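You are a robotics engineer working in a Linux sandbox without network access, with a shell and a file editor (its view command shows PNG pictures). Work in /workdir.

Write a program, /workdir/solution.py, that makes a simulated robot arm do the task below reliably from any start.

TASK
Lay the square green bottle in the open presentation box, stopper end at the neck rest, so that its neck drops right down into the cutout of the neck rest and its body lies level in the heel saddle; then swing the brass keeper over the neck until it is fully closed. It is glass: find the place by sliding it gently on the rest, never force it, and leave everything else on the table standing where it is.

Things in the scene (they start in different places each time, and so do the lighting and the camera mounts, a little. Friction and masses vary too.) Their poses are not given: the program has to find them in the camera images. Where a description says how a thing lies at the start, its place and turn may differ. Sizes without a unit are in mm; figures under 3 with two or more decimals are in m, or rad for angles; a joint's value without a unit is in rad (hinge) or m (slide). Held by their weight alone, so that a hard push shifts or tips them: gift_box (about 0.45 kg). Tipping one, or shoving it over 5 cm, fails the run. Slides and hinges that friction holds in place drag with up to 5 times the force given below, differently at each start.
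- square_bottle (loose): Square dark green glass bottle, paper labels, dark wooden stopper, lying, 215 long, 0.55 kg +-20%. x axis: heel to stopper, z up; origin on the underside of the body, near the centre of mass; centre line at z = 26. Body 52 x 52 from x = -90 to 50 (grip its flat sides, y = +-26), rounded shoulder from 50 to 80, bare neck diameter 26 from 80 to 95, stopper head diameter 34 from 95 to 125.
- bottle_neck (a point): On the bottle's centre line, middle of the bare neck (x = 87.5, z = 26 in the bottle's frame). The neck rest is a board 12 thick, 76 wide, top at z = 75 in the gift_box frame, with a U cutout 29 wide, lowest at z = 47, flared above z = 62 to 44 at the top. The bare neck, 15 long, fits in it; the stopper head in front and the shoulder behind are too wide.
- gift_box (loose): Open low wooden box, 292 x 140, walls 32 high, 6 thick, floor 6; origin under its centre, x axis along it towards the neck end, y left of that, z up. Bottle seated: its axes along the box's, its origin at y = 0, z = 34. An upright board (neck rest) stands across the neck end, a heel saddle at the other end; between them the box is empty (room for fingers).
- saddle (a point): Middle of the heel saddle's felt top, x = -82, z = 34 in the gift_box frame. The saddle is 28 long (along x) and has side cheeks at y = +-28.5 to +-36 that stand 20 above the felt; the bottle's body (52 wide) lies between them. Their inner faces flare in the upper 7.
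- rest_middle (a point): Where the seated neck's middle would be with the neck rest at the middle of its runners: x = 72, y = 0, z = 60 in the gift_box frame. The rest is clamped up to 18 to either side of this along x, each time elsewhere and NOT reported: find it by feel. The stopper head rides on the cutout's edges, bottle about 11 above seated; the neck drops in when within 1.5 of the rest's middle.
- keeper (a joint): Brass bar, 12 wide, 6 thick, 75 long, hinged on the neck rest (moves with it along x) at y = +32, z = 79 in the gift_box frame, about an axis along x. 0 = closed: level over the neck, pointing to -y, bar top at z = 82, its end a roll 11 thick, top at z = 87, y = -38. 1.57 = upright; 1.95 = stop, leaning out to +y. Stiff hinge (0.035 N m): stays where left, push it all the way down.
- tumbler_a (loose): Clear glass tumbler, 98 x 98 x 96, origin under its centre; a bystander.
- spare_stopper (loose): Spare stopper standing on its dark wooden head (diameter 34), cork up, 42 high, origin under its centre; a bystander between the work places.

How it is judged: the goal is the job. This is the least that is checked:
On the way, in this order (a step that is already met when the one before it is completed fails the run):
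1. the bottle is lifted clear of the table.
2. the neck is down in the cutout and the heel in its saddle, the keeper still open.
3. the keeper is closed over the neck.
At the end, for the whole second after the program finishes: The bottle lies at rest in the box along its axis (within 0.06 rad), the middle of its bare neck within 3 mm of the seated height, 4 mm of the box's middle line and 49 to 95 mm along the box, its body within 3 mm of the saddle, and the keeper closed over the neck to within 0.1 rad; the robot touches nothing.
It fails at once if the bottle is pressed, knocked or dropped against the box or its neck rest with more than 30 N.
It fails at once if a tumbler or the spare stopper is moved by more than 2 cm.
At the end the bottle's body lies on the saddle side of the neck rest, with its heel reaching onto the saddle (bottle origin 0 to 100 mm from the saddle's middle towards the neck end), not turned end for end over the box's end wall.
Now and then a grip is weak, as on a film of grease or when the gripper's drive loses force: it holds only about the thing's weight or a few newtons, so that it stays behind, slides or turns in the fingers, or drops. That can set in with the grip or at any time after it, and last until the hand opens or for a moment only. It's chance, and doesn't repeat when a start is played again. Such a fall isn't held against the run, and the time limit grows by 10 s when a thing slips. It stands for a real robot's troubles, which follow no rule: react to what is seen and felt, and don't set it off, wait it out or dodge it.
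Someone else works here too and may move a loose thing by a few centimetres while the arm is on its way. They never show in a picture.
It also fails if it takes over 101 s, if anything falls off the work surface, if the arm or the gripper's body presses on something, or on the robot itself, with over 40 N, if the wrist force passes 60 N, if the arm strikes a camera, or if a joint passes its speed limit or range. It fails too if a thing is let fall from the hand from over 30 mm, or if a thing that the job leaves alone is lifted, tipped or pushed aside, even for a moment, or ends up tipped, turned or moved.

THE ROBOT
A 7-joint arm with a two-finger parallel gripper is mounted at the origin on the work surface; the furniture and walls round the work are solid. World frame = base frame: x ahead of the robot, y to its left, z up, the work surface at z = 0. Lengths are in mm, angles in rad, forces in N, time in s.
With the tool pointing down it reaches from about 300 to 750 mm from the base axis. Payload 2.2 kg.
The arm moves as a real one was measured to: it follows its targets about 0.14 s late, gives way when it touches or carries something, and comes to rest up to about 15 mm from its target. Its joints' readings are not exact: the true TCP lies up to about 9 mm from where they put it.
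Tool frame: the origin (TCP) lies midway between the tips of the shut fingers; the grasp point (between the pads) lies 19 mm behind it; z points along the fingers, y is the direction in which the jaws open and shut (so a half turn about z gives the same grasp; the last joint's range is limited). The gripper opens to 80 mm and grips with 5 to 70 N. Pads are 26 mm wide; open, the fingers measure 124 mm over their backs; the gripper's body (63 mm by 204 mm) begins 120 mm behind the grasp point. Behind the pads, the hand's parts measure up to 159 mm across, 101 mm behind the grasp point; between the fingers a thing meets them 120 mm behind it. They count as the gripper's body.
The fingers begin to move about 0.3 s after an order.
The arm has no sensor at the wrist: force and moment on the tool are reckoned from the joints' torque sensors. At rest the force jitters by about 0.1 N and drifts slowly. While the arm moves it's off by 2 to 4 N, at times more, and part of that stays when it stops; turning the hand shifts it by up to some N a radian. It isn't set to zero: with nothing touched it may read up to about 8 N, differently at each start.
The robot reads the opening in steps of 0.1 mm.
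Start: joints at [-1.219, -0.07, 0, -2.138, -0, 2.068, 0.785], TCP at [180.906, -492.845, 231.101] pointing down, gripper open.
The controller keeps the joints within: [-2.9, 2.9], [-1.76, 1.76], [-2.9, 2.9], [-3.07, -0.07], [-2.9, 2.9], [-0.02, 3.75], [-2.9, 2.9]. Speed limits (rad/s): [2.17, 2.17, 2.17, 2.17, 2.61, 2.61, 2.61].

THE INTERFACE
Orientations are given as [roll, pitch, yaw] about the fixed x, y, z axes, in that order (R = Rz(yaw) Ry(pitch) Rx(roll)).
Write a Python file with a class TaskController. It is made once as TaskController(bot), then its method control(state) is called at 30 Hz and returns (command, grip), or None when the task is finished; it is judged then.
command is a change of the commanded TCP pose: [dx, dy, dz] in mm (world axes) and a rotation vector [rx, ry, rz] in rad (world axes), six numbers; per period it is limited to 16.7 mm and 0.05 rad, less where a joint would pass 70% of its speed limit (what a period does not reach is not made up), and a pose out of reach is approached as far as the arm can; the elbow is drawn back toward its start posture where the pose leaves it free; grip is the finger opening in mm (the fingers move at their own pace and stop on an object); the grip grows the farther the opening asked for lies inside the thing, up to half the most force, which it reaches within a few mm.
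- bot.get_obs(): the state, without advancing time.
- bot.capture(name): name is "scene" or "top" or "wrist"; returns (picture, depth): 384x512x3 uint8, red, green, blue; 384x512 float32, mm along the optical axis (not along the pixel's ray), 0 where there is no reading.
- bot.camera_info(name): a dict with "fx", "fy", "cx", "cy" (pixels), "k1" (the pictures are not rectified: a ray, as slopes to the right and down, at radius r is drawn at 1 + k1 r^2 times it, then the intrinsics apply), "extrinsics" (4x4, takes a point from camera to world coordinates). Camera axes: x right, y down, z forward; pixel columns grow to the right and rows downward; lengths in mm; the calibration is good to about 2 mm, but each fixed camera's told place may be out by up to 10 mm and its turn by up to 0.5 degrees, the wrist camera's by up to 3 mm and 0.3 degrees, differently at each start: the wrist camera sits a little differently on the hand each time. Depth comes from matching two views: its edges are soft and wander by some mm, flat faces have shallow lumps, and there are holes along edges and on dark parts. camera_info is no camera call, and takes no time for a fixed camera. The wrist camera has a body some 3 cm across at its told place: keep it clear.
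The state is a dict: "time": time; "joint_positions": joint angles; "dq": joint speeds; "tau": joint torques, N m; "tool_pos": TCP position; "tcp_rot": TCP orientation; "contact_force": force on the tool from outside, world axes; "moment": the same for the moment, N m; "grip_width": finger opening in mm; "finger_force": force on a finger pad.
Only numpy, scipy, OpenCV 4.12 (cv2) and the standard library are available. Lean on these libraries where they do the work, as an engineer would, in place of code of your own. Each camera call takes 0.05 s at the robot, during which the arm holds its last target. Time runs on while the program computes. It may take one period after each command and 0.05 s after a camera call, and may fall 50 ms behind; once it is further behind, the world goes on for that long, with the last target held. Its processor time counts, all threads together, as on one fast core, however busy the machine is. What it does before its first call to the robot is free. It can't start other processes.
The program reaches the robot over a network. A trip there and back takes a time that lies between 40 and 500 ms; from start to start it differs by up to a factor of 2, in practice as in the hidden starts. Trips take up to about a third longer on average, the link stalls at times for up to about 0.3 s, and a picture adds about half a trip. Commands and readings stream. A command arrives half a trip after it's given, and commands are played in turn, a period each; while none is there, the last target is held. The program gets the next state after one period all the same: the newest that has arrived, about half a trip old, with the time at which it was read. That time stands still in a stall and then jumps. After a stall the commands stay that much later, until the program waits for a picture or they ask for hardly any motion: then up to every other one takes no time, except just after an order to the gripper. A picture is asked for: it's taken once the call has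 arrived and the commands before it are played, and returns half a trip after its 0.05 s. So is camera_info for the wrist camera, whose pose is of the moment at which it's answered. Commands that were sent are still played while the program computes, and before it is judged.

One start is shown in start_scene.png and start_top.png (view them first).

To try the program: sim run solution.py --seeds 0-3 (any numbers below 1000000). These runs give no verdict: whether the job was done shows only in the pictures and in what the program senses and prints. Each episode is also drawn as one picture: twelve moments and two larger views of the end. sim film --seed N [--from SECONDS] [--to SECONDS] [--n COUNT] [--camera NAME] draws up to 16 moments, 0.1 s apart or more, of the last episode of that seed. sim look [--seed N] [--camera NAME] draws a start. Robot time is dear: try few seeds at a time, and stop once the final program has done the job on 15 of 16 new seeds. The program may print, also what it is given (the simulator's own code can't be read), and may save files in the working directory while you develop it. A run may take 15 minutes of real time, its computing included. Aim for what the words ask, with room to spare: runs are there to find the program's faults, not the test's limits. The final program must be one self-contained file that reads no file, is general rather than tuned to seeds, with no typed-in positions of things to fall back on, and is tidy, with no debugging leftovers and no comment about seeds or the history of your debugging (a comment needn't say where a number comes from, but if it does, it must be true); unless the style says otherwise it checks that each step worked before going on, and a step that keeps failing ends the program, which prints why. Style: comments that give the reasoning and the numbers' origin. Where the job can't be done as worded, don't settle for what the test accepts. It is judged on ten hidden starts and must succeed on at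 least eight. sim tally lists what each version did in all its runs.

```bash
cd /workdir; ls -la; sim --help; nproc; python3 -c "import numpy, scipy, cv2; print(numpy.__version__, scipy.__version__)"; pip list 2>/dev/null
```

View /workdir/start_scene.png

View /workdir/start_top.png

```text
total 544
drwxr-xr-x  3 agent agent   4096 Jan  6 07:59 .
drwxr-xr-x 23 root  root    4096 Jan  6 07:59 ..
drwxr-xr-x  2 agent agent   4096 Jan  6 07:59 pics
-rw-r--r--  1 agent agent 222343 Jan  1  1970 start_scene.png
-rw-r--r--  1 agent agent 316690 Jan  1  1970 start_top.png
usage: sim [-h] {run,look,film,tally} ...

positional arguments:
  {run,look,film,tally}

options:
  -h, --help            show this help message and exit
4
2.3.5 1.16.1
```

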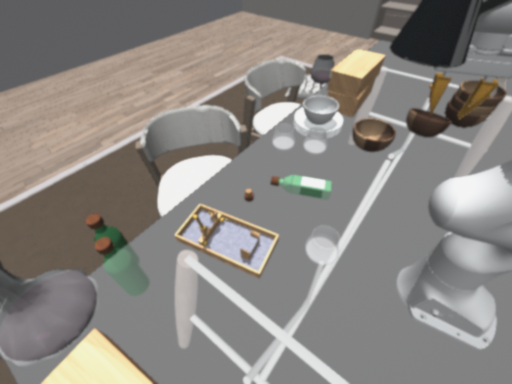

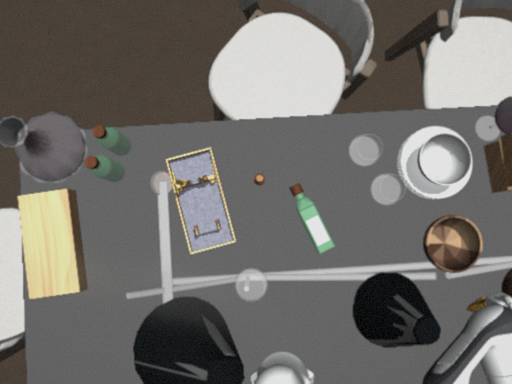

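```bash
cd /workdir; for c in run look film tally; do sim $c --help; done; ls pics; python3 -c "import matplotlib; print('mpl')"; for s in 0 1 2 3; do sim look --seed $s --camera top; done; ls pics
```

```text
usage: sim run [-h] [--seeds SEEDS] [--film] program

positional arguments:
  program

options:
  -h, --help     show this help message and exit
  --seeds SEEDS
  --film
usage: sim look [-h] [--seed SEED] [--camera CAMERA]

options:
  -h, --help       show this help message and exit
  --seed SEED
  --camera CAMERA
usage: sim film [-h] [--seed SEED] [--from START] [--to STOP] [--n N]
                [--camera CAMERA]

options:
  -h, --help       show this help message and exit
  --seed SEED
  --from START
  --to STOP
  --n N
  --camera CAMERA
usage: sim tally [-h] [program]

positional arguments:
  program

options:
  -h, --help  show this help message and exit
picture: /workdir/pics/look_1.png
picture: /workdir/pics/look_2.png
picture: /workdir/pics/look_3.png
picture: /workdir/pics/look_4.png
look_1.png
look_2.png
look_3.png
look_4.png
Traceback (most recent call last):
  File "<string>", line 1, in <module>
    import matplotlib; print('mpl')
    ^^^^^^^^^^^^^^^^^
ModuleNotFoundError: No module named 'matplotlib'
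```

```bash
cd /workdir; for s in 4 5; do sim look --seed $s --camera top; done; sim look --seed 0 --camera wrist; sim look --seed 1 --camera scene; python3 -c "
import cv2,numpy as np
im=[cv2.imread(f'pics/look_{i}.png') for i in range(1,9)]
print([i.shape for i in im])
im=[cv2.resize(i,(512,384)) for i in im]
cv2.imwrite('m.png',np.vstack([np.hstack(im[:3]),np.hstack(im[3:6]),np.hstack(im[6:]+[im[0]*0])]))"
```

View /workdir/m.png

```text
picture: /workdir/pics/look_5.png
picture: /workdir/pics/look_6.png
picture: /workdir/pics/look_7.png
picture: /workdir/pics/look_8.png
[(384, 512, 3), (384, 512, 3), (384, 512, 3), (384, 512, 3), (384, 512, 3), (384, 512, 3), (384, 512, 3), (384, 512, 3)]
```

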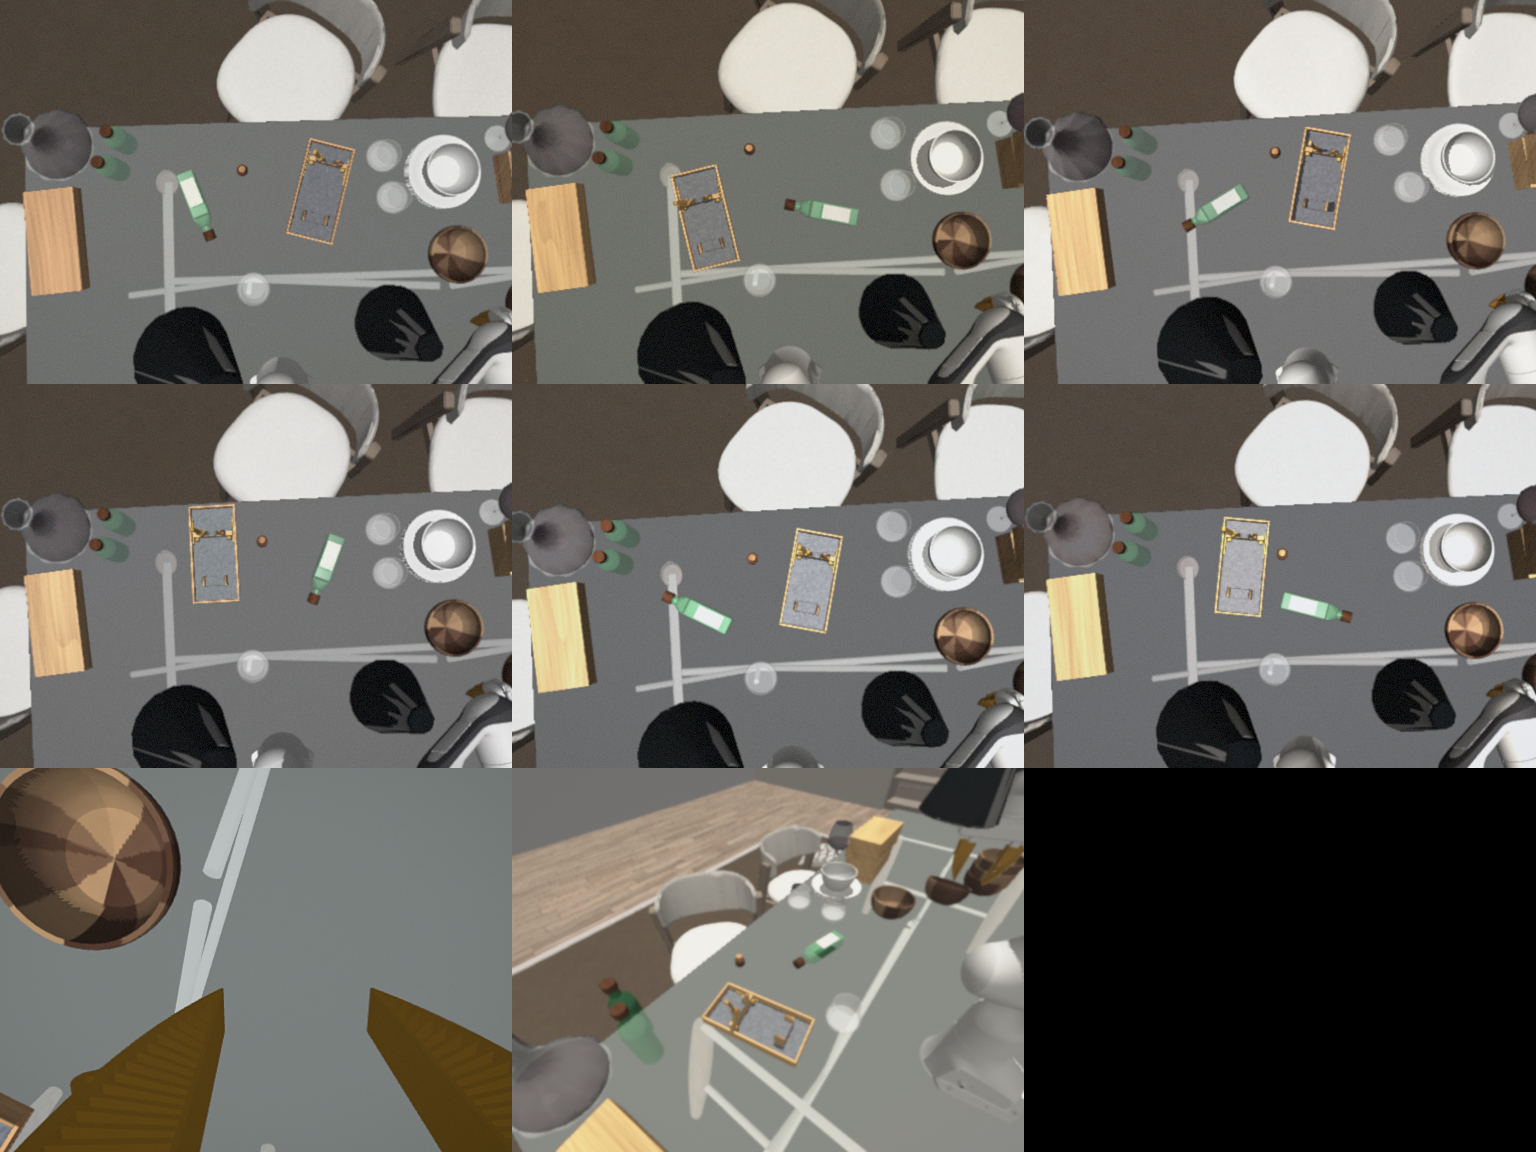

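```bash
cd /workdir; mkdir -p d; cat > probe0.py <<'E'
import numpy as np, pickle, time, os
class TaskController:
    def __init__(s,bot):
        s.bot=bot; s.n=0
    def control(s,st):
        print(st)
        o={}
        for c in ('top','scene','wrist'):
            t=s.bot.get_obs()['time']
            im,d=s.bot.capture(c); t1=s.bot.get_obs()['time']; i=s.bot.camera_info(c)
            print(c,t,t1,s.bot.get_obs()['time'],i)
            o[c]=(im,d,i)
        o['st']=st
        k=len(os.listdir('/workdir/d'))
        pickle.dump(o,open(f'/workdir/d/p0_{int(time.time()*1000)%10**8}.pkl','wb'))
        return None
E
time sim run probe0.py --seeds 0-1; ls d
```

```text
seed 0: ran (2.0 s)
  peaks (forces smoothed over 0.04 s; joint_speed as a share of its limit): {'wrist_N': 0.05, 'joint_speed': 0.0}
  printed:
    {'time': 0.0, 'joint_positions': array([-1.21900490e+00, -7.07387857e-02,  1.73905271e-05, -2.13831517e+00,
           -1.25288368e-07,  2.06784866e+00,  7.85009103e-01]), 'dq': array([-0.00264776, -0.00128164, -0.00230119, -0.00014215,  0.00113904,
            0.00417131,  0.0002754 ]), 'tau': array([ -1.03614485, -28.55816374,  -1.05072367,  23.52387174,
             0.27021494,   2.65539935,   0.04312617]), 'tool_pos': array([ 180.89430427, -492.79351929,  231.27893813]), 'tcp_rot': array([ 3.14159132e+00, -2.72276142e-04, -1.21899659e+00]), 'contact_force': array([ 1.58864783,  0.99788654, -1.54033831]), 'moment': array([ 0.15959203, -0.19708318,  0.03679776]), 'finger_force': 0.0, 'grip_width': 80.497}
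    top 0.0 0.1417 0.1417 {'fx': 484.26276212868277, 'fy': 484.26276212868277, 'cx': 257.38070517144735, 'cy': 193.4479131009305, 'k1': -0.04724534581168972, 'extrinsics': array([[-1.57251379e-04, -9.98131294e-01,  6.11056041e-02,
             4.70183241e+02],
           [-9.99999363e-01,  8.86665575e-05, -1.12510815e-03,
             7.67591829e+01],
           [ 1.11758763e-03, -6.11057421e-02, -9.98130672e-01,
             1.45813075e+03],
           [ 0.00000000e+00,  0.00000000e+00,  0.00000000e+00,
             1.00000000e+00]])}
    scene 0.1417 0.375 0.375 {'fx': 261.0521751087837, 'fy': 261.0521751087837, 'cx': 255.7203163373223, 'cy': 189.59684829868596, 'k1': 0.01814862575972876, 'extrinsics': array([[-8.09631608e-01, -4.23910305e-01,  4.05951613e-01,
             1.80554566e+02],
           [-5.86663395e-01,  6.05643367e-01, -5.37607824e-01,
             4.90691198e+02],
           [-1.79644053e-02, -6.73421239e-01, -7.39040672e-01,
             6.90336251e+02],
           [ 0.00000000e+00,  0.00000000e+00,  0.00000000e+00,
             1.00000000e+00]])}
    wrist 0.375 0.5583 0.65 {'fx': 356.97943352856447, 'fy': 356.97943352856447, 'cx': 261.5817681500988, 'cy': 189.28695349845427, 'k1': 0.03481630003145485, 'extrinsics': array([[-9.38726937e-01, -3.31795695e-01, -9.32917702e-02,
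             2.23973790e+02],
           [-3.44659713e-01,  9.04615148e-01,  2.50761075e-01,
            -5.61003586e+02],
           [ 1.19170316e-03,  2.67550091e-01, -9.63543216e-01,
             4.15466411e+02],
           [ 0.00000000e+00,  0.00000000e+00,  0.00000000e+00,
             1.00000000e+00]])}
seed 1: ran (2.19 s)
  peaks (forces smoothed over 0.04 s; joint_speed as a share of its limit): {'wrist_N': 0.05, 'joint_speed': 0.0}
  printed:
    {'time': 0.0, 'joint_positions': array([-1.21899897e+00, -7.07333593e-02,  9.13310098e-06, -2.13832107e+00,
            1.54733464e-06,  2.06786433e+00,  7.84997400e-01]), 'dq': array([-0.00226747, -0.00031582,  0.00266049,  0.00210766,  0.00146549,
            0.00219729,  0.00102047]), 'tau': array([  0.6636656 , -28.10037367,   0.66025483,  22.39786159,
             0.64704642,   2.19634642,  -0.04564869]), 'tool_pos': array([ 180.89422045, -492.79551762,  231.27472862]), 'tcp_rot': array([-3.14159194e+00, -2.76617521e-04, -1.21898800e+00]), 'contact_force': array([-0.41927989, -2.4168539 , -0.43673879]), 'moment': array([-0.02415182,  0.00576243, -0.0458359 ]), 'finger_force': 0.0, 'grip_width': 80.497}
    top 0.0 0.175 0.175 {'fx': 484.26276212868277, 'fy': 484.26276212868277, 'cx': 257.38070517144735, 'cy': 193.4479131009305, 'k1': -0.04724534581168972, 'extrinsics': array([[-1.91626774e-02, -9.99090478e-01,  3.80920954e-02,
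             4.65012365e+02],
           [-9.99812836e-01,  1.90472620e-02, -3.39054032e-03,
             6.75785257e+01],
           [ 2.66190643e-03, -3.81499377e-02, -9.99268481e-01,
             1.45047102e+03],
           [ 0.00000000e+00,  0.00000000e+00,  0.00000000e+00,
             1.00000000e+00]])}
    scene 0.175 0.4333 0.4333 {'fx': 261.0521751087837, 'fy': 261.0521751087837, 'cx': 255.7203163373223, 'cy': 189.59684829868596, 'k1': 0.01814862575972876, 'extrinsics': array([[-7.68185864e-01, -4.69147885e-01,  4.35649791e-01,
             1.98456129e+02],
           [-6.40199279e-01,  5.69210100e-01, -5.15892184e-01,
             5.10244425e+02],
           [-5.94653429e-03, -6.75203765e-01, -7.37607290e-01,
             6.89174551e+02],
           [ 0.00000000e+00,  0.00000000e+00,  0.00000000e+00,
             1.00000000e+00]])}
    wrist 0.4333 0.675 0.825 {'fx': 356.97943352856447, 'fy': 356.97943352856447, 'cx': 261.5817681500988, 'cy': 189.28695349845427, 'k1': 0.03481630003145485, 'extrinsics': array([[-9.38726916e-01, -3.31795794e-01, -9.32916304e-02,
             2.23977235e+02],
           [-3.44659770e-01,  9.04615162e-01,  2.50760943e-01,
            -5.61002635e+02],
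           [ 1.19159716e-03,  2.67549919e-01, -9.63543264e-01,
             4.15462647e+02],
           [ 0.00000000e+00,  0.00000000e+00,  0.00000000e+00,
             1.00000000e+00]])}
2 run
p0_22439625.pkl
p0_22439779.pkl

real	0m4.415s
user	0m0.025s
sys	0m0.011s
```

```bash
cd /workdir; cat > an0.py <<'E'
import pickle,glob,cv2,numpy as np
from scipy.spatial.transform import Rotation as R
def cloud(d,i):
    v,u=np.mgrid[:384,:512]
    x=(u-i['cx'])/i['fx'];y=(v-i['cy'])/i['fy']
    a,b=x.copy(),y.copy()
    for _ in range(5):
        f=1+i['k1']*(a*a+b*b);a=x/f;b=y/f
    P=np.stack([a*d,b*d,d],-1);E=i['extrinsics']
    return P@E[:3,:3].T+E[:3,3]
def col(z,d,lo,hi):
    c=cv2.applyColorMap(np.clip((z-lo)/(hi-lo)*255,0,255).astype(np.uint8),cv2.COLORMAP_TURBO);c[d==0]=0;return c
if __name__=='__main__':
    o=pickle.load(open(sorted(glob.glob('d/p0*'))[0],'rb'))
    rows=[]
    for c in('top','scene','wrist'):
        im,d,i=o[c];P=cloud(d,i)
        rows.append(np.hstack([im[...,::-1],col(P[...,2],d,-20,110),col(P[...,2],d,0,1000)]))
    cv2.imwrite('m.png',np.vstack(rows))
    st=o['st'];T=np.eye(4);T[:3,:3]=R.from_euler('xyz',st['tcp_rot']).as_matrix();T[:3,3]=st['tool_pos']
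    print(np.round(np.linalg.inv(T)@o['wrist'][2]['extrinsics'],4))
    im,d,i=o['top'];P=cloud(d,i)
    for u,v in[(190,345),(190,315),(150,340),(395,310),(380,290),(425,348),(255,290),(385,160),(390,198),(455,255),(280,375)]:print(u,v,P[v,u].round())
E
python3 an0.py
```

View /workdir/m.png

```text
[[ 1.00000e-04 -9.63500e-01 -2.67800e-01  7.89273e+01]
 [ 1.00000e+00 -2.00000e-04  1.20000e-03 -1.69364e+01]
 [-1.20000e-03 -2.67800e-01  9.63500e-01 -1.84166e+02]
 [ 0.00000e+00  0.00000e+00  0.00000e+00  1.00000e+00]]
190 345 [ 470.   77. 1458.]
190 315 [339. 172. 758.]
150 340 [310. 224. 786.]
395 310 [ 316. -169.  593.]
380 290 [ 341. -161.  518.]
425 348 [ 270. -193.  677.]
255 290 [274.  82.  23.]
385 160 [ 659. -307.   21.]
390 198 [ 544. -319.   27.]
455 255 [ 374. -516.   15.]
280 375 [127.  24. 347.]
```

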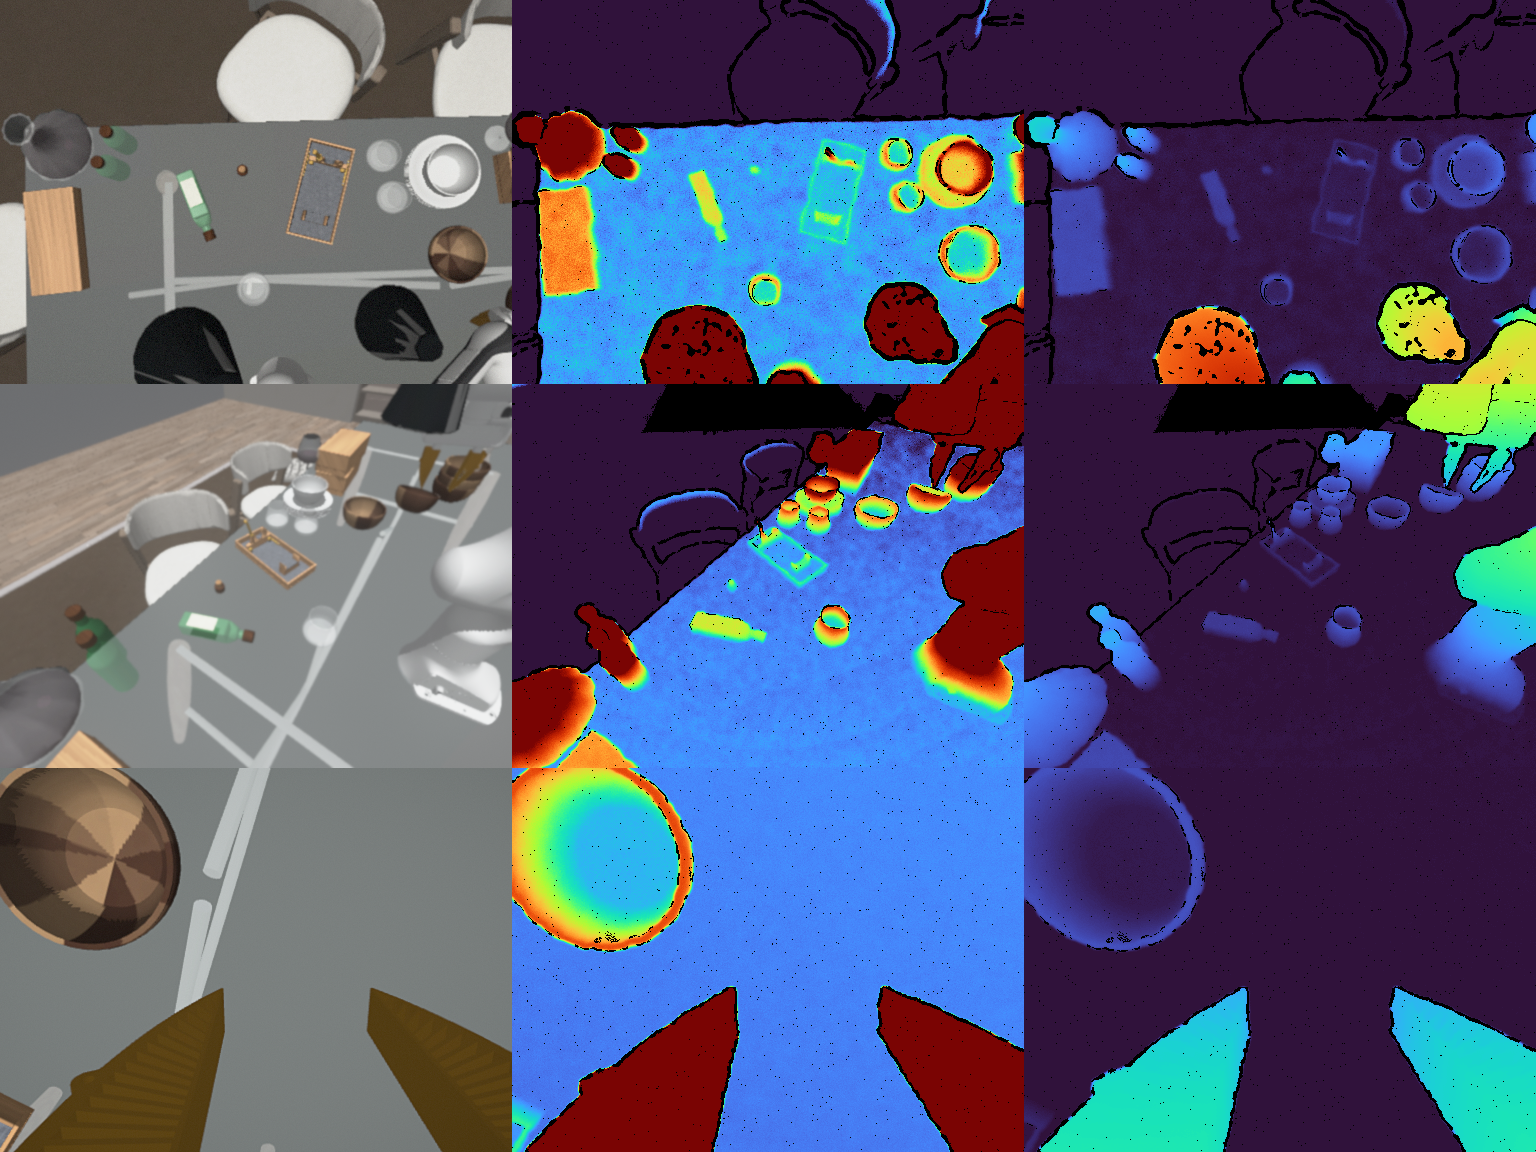

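```bash
cd /workdir; cat > an1.py <<'E'
from an0 import *
out=[]
for f in sorted(glob.glob('d/p0*')):
    o=pickle.load(open(f,'rb'))
    img=np.zeros((600,1500,3),np.uint8)
    for c in('top','scene'):
        im,d,i=o[c];P=cloud(d,i)[d>0];C=im[d>0][:,::-1].astype(int)//2+(np.array([120,0,0]) if c=='top' else np.array([0,0,120]))
        m=(P[:,2]>-20)&(P[:,0]>-100)&(P[:,0]<900)&(abs(P[:,1])<700)&(P[:,2]<1100);P=P[m];C=C[m]
        img[(590-P[:,2]/2).astype(int).clip(0,599),(350-P[:,1]/2).astype(int)]=C
        img[(590-P[:,2]/2).astype(int).clip(0,599),(800+P[:,0]/2).astype(int)]=C
    out.append(img)
    im,d,i=o['top'];P=cloud(d,i)[d>0]
    for m in ((P[:,2]>400)&(P[:,1]<-80)&(P[:,1]>-300)&(P[:,0]>200),(P[:,2]>500)&(P[:,1]>80)&(P[:,1]<500)):
        print(np.percentile(P[m],[1,50,99],axis=0).round())
cv2.imwrite('m.png',np.vstack(out))
E
python3 an1.py
```

View /workdir/m.png

```text
[[ 202. -297.  482.]
 [ 283. -174.  605.]
 [ 343. -120.  679.]]
[[255. 103. 677.]
 [302. 172. 812.]
 [342. 248. 885.]]
[[ 201. -297.  470.]
 [ 275. -168.  597.]
 [ 333. -114.  673.]]
[[242. 106. 713.]
 [290. 173. 810.]
 [329. 253. 881.]]
```

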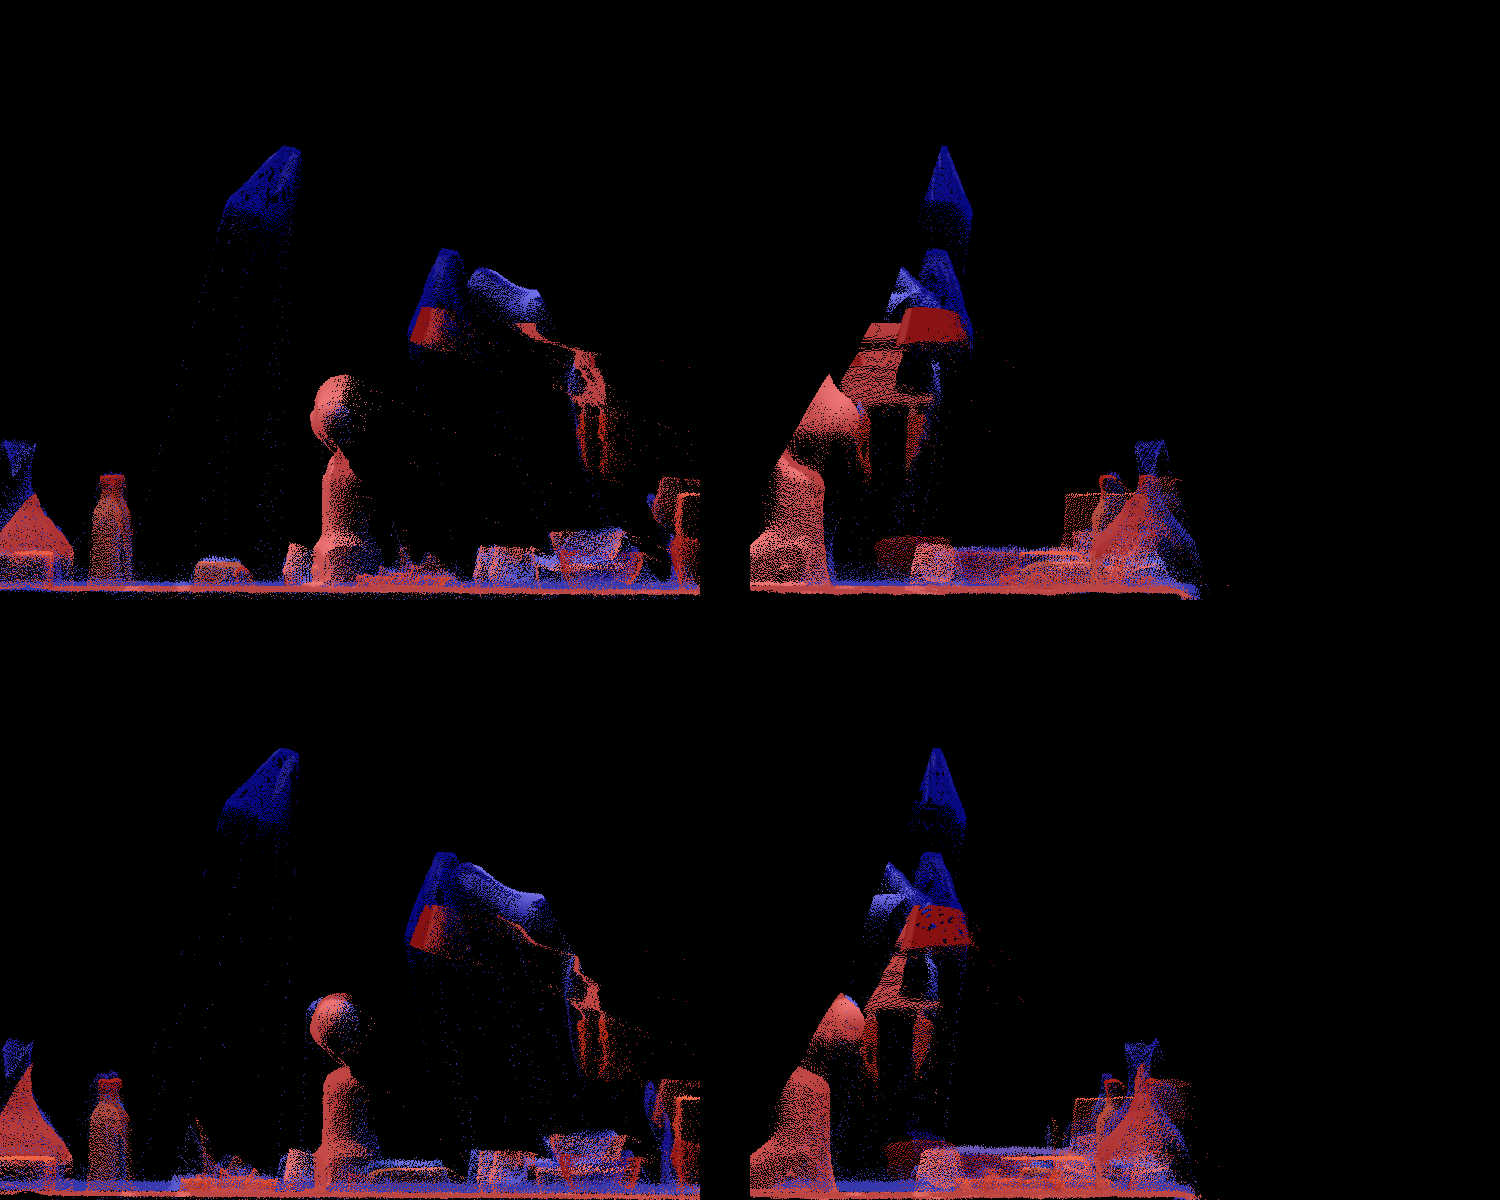

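```bash
cd /workdir; python3 -c "
from an0 import *
o=pickle.load(open(sorted(glob.glob('d/p0*'))[0],'rb'));im,d,i=o['top'];P=cloud(d,i)
for u,v in[(186,174),(209,235),(311,140),(354,150),(333,243),(288,233),(242,169)]:print(P[v,u].round())
"
cat > probe1.py <<'E'
import numpy as np, pickle
from scipy.spatial.transform import Rotation as R
class TaskController:
    def __init__(s,bot):
        s.bot=bot; s.g=None; s.log=[]; s.pics=[]; s.grip=80
    def control(s,st):
        s.st=st
        if s.g is None:
            s.p=st['tool_pos'].copy(); s.yaw=st['tcp_rot'][2]; s.g=s.run()
        c=next(s.g,None)
        s.log.append((st,s.p.copy(),s.yaw))
        if c is None:
            pickle.dump((s.log,s.pics),open('/workdir/d/p1.pkl','wb')); return None
        return c,s.grip
    def to(s,p,y):
        c=np.r_[p-s.p,0,0,y-s.yaw]; s.p=np.array(p,float); s.yaw=y; return c
    def move(s,p,y,T):
        p0,y0=s.p.copy(),s.yaw;n=int(T*30)
        for k in range(1,n+1):
            a=k/n;a=a*a*(3-2*a); yield s.to(p0+a*(np.array(p)-p0),y0+a*(y-y0))
    def wait(s,T):
        for k in range(int(T*30)): yield np.zeros(6)
    def pic(s):
        yield from s.wait(1)
        im,d=s.bot.capture('wrist');s.pics.append((im,d,s.bot.camera_info('wrist'),s.bot.get_obs()))
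        print(s.st['time'],s.p,(s.st['tool_pos']-s.p).round(1),s.st['tcp_rot'].round(4),s.yaw,s.st['contact_force'].round(1))
    def run(s):
        f0=s.st['contact_force'].copy();t0=s.st['tau'][0]
        for a in np.linspace(s.yaw,-0.2,180):
            yield s.to(np.array([525*np.cos(a),525*np.sin(a),231]),a)
            if np.linalg.norm(s.st['contact_force']-f0)>12 or abs(s.st['tau'][0]-t0)>6: print('hit',a,s.st);return
        yield from s.move([540,-125,250],-0.25,1); yield from s.pic()
        yield from s.move([540,-125,170],-0.25,1); yield from s.pic()
        yield from s.move([540,-125,110],-0.25,1); yield from s.pic()
        yield from s.move([540,-125,200],-0.25,1)
        yield from s.move([530,255,200],3.5,4); yield from s.pic()
        yield from s.move([530,255,130],3.5,1); yield from s.pic()
        yield from s.move([530,255,80],3.5,1); yield from s.pic()
        for dx in (1,1,1,1,1,-1,-1,-1,-1,-1):
            yield from s.move(s.p+[dx,0,dx],3.5,.1); yield from s.wait(.6)
E
sim run probe1.py --seeds 0
```

```text
[612. 282.  64.]
[436. 216.  44.]
[718. -85.  22.]
[ 470.   77. 1458.]
[ 412. -147.   29.]
[441. -16.   9.]
[628. 120.  49.]
seed 0: ran (2.63 s)
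  peaks (forces smoothed over 0.04 s; joint_speed as a share of its limit): {'wrist_N': 3.65, 'joint_speed': 0.05}
  printed:
    hit -1.014058729723568 {'time': 1.1833, 'joint_positions': array([-1.14133486e+00, -7.05173970e-02,  6.32139234e-02, -2.13817602e+00,
            5.62266205e-06,  2.06786165e+00,  7.82774489e-01]), 'dq': array([ 0.00113012,  0.00077767,  0.00229768,  0.00059949, -0.00234913,
            0.00512047, -0.04968635]), 'tau': array([  5.06109651, -29.01716981,   4.45734163,  24.30508809,
             1.17272822,   3.00798623,  -0.29595858]), 'tool_pos': array([ 247.83299327, -462.7899977 ,  231.15586644]), 'tcp_rot': array([ 3.13714643e+00, -5.27560776e-05, -1.07605454e+00]), 'contact_force': array([-0.52678603,  1.30832473, -2.66561666]), 'moment': array([0.20314813, 0.20958042, 0.068096  ]), 'finger_force': 0.0, 'grip_width': 79.992}
seed 0 drawn, picture: /workdir/pics/film_3_0.png
1 run
```

View /workdir/pics/film_3_0.png

```bash
cd /workdir; python3 -c "
import pickle,numpy as np
np.set_printoptions(suppress=True,linewidth=200)
l,_=pickle.load(open('d/p1.pkl','rb'))
for st,p,y in l: print(round(st['time'],2),round(y,3),st['tcp_rot'][2].round(3),st['dq'][[0,2]].round(3),st['tau'].round(1),st['contact_force'].round(1))"
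```

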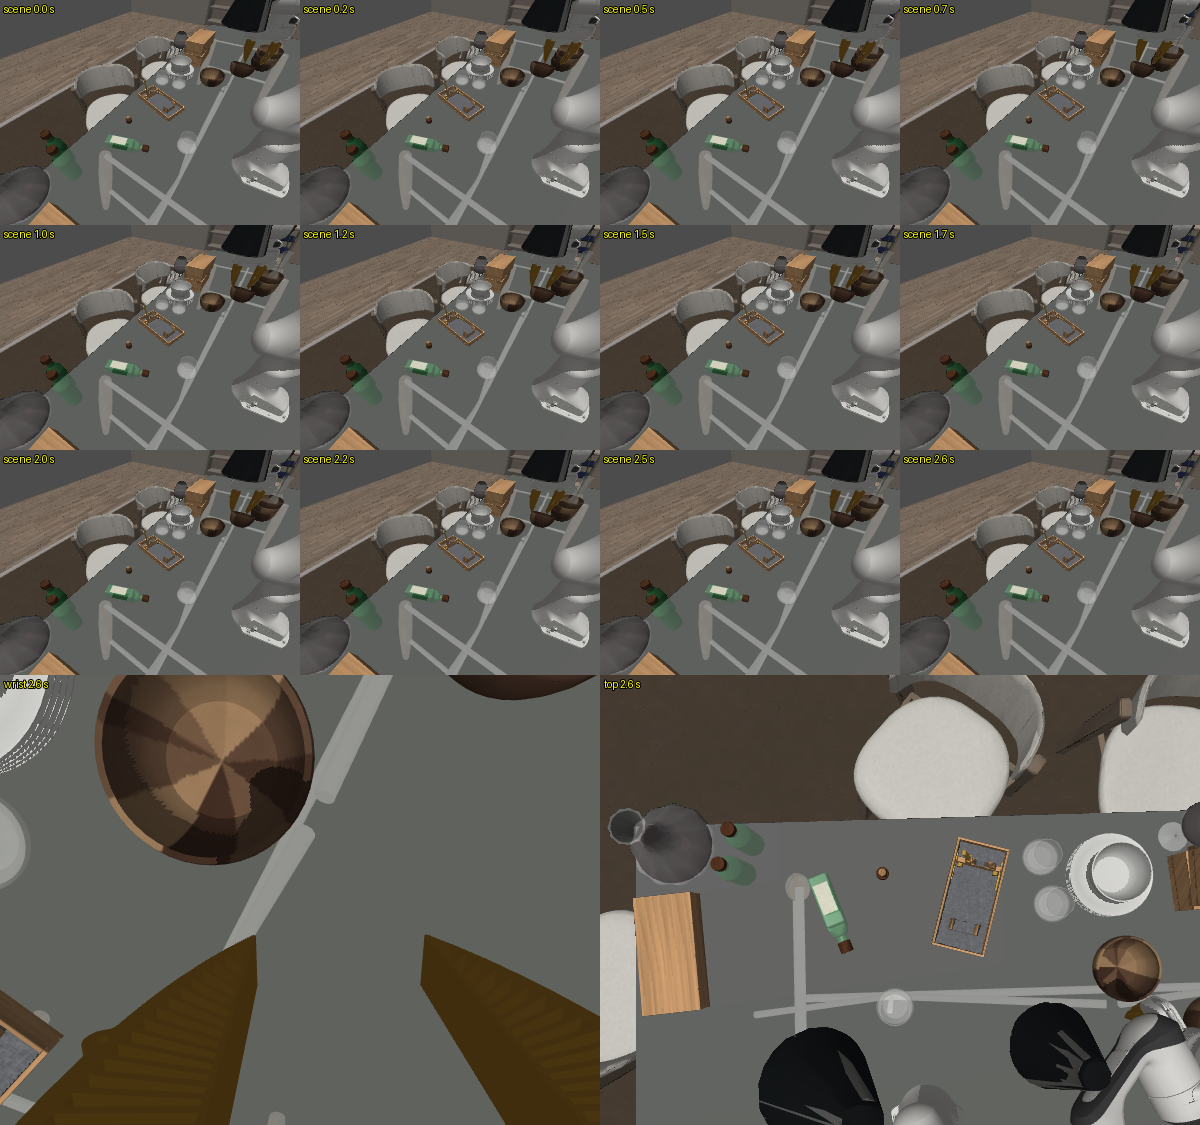

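```text
0.0 -1.219 -1.219 [-0.003 -0.002] [ -1.  -28.6  -1.1  23.5   0.3   2.7   0. ] [ 1.6  1.  -1.5]
0.0 -1.213 -1.219 [-0.003 -0.002] [ -1.  -28.6  -1.1  23.5   0.3   2.7   0. ] [ 1.6  1.  -1.5]
0.02 -1.208 -1.219 [0.001 0.   ] [ -1.  -28.6  -1.1  23.6   0.3   2.6   0. ] [ 1.7  1.  -1.6]
0.06 -1.202 -1.219 [0.001 0.   ] [ -1.  -28.5  -1.1  23.5   0.3   2.7  -0. ] [ 1.7  1.  -1.6]
0.08 -1.196 -1.219 [-0.001 -0.   ] [ -1.  -28.5  -1.   23.5   0.3   2.6   0. ] [ 1.6  0.9 -1.5]
0.12 -1.191 -1.219 [-0.    -0.001] [ -0.9 -28.4  -1.1  23.5   0.3   2.6   0. ] [ 1.7  0.9 -1.6]
0.14 -1.185 -1.219 [0.001 0.004] [ -0.5 -28.4  -0.6  23.4   0.3   2.7  -0. ] [ 1.5  0.9 -1.5]
0.17 -1.179 -1.219 [0.003 0.015] [  0.4 -28.3   0.3  23.3   0.4   2.6  -0.1] [ 0.7  0.9 -1.1]
0.22 -1.173 -1.217 [0.008 0.04 ] [  1.4 -28.8   1.   23.6   0.6   2.7  -0.1] [-0.3  0.2 -2.1]
0.26 -1.168 -1.214 [0.03  0.058] [  1.3 -29.1   0.9  24.1   0.6   2.8  -0.1] [-0.1  0.6 -2.7]
0.27 -1.162 -1.214 [0.032 0.062] [  1.3 -28.5   1.   23.2   0.6   2.4  -0.2] [ 0.2 -0.4 -1.7]
0.27 -1.156 -1.214 [0.032 0.062] [  1.3 -28.5   1.   23.2   0.6   2.4  -0.2] [ 0.2 -0.4 -1.7]
0.36 -1.151 -1.202 [0.078 0.088] [  0.6 -29.    0.2  24.3   0.6   3.1  -0. ] [ 0.2  1.5 -2.5]
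0.38 -1.145 -1.199 [0.085 0.09 ] [  0.7 -28.9   0.3  24.2   0.7   3.   -0. ] [-0.2  1.3 -2.2]
0.41 -1.139 -1.193 [0.091 0.088] [  0.  -28.7  -0.3  23.7   0.7   2.7   0. ] [ 0.6  0.5 -1.9]
0.44 -1.134 -1.187 [0.096 0.079] [  0.1 -29.3  -0.2  24.3   0.8   2.8   0.1] [ 0.1  0.6 -3.2]
0.49 -1.128 -1.178 [0.093 0.079] [  0.1 -29.2  -0.2  24.5   0.8   3.1   0.1] [-0.2  1.5 -2.7]
0.53 -1.122 -1.173 [0.094 0.076] [  0.4 -28.9   0.   24.1   0.8   2.8   0. ] [-0.3  0.7 -2.4]
0.55 -1.117 -1.169 [0.096 0.076] [  0.2 -28.8  -0.2  24.1   0.8   2.9   0. ] [-0.1  1.1 -2.3]
0.58 -1.111 -1.163 [0.098 0.073] [  0.2 -29.7  -0.2  25.2   0.9   3.3   0.1] [-0.8  2.1 -3.6]
0.61 -1.105 -1.159 [0.093 0.073] [ -0.2 -28.7  -0.6  23.5   0.7   2.5   0. ] [ 1.2  0.2 -2. ]
0.65 -1.099 -1.152 [0.093 0.072] [ -0.2 -28.1  -0.6  23.4   0.6   2.8   0. ] [ 0.5  1.5 -0.8]
0.68 -1.094 -1.147 [0.095 0.075] [  0.5 -29.5   0.   24.9   1.    3.2   0. ] [-1.   1.5 -3.4]
0.72 -1.088 -1.141 [0.096 0.071] [ -0.3 -29.9  -0.7  25.4   0.7   3.4   0.1] [ 0.2  2.4 -4. ]
0.72 -1.082 -1.141 [0.096 0.071] [ -0.3 -29.9  -0.7  25.4   0.7   3.4   0.1] [ 0.2  2.4 -4. ]
0.78 -1.077 -1.131 [0.099 0.069] [  0.6 -29.1   0.2  24.8   1.1   3.3   0.1] [-1.5  2.  -2.5]
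0.82 -1.071 -1.124 [0.098 0.071] [ -0.2 -28.3  -0.5  23.9   0.7   3.1   0.1] [-0.1  2.3 -1.1]
0.86 -1.065 -1.117 [0.102 0.066] [ -0.1 -28.6  -0.5  23.4   0.8   2.4  -0. ] [ 0.8 -0.3 -2. ]
0.89 -1.06 -1.111 [0.098 0.067] [ -0.  -29.6  -0.4  25.    0.9   3.3   0.1] [-0.4  1.8 -3.7]
0.91 -1.054 -1.108 [0.098 0.063] [  0.3 -29.1  -0.1  24.4   1.    2.9   0. ] [-0.5  1.  -2.8]
0.95 -1.048 -1.102 [0.099 0.065] [  0.4 -28.7   0.   23.8   1.    2.8   0. ] [-0.4  0.6 -2. ]
0.99 -1.043 -1.095 [0.101 0.061] [ -0.7 -29.2  -1.1  24.5   0.6   3.1   0.1] [ 1.3  2.1 -2.8]
1.02 -1.037 -1.091 [0.099 0.061] [  0.2 -28.8  -0.2  24.2   0.9   3.    0.1] [-0.3  1.3 -2.2]
1.06 -1.031 -1.084 [0.102 0.063] [  0.3 -28.8  -0.   24.2   1.    3.1  -0. ] [-0.6  1.3 -2.1]
1.07 -1.025 -1.081 [0.102 0.063] [  0.8 -28.8   0.4  24.2   1.1   2.9   0. ] [-1.1  0.5 -2.4]
1.12 -1.02 -1.078 [-0.001 -0.002] [  3.7 -29.1   3.2  24.3   1.1   3.   -0.4] [-0.8  1.1 -3. ]
1.14 -1.014 -1.078 [0.001 0.   ] [  4.2 -29.2   3.7  24.4   1.2   3.   -0.4] [-0.7  1.  -3. ]
1.18 -1.014 -1.076 [0.001 0.002] [  5.1 -29.    4.5  24.3   1.2   3.   -0.3] [-0.5  1.3 -2.7]
```

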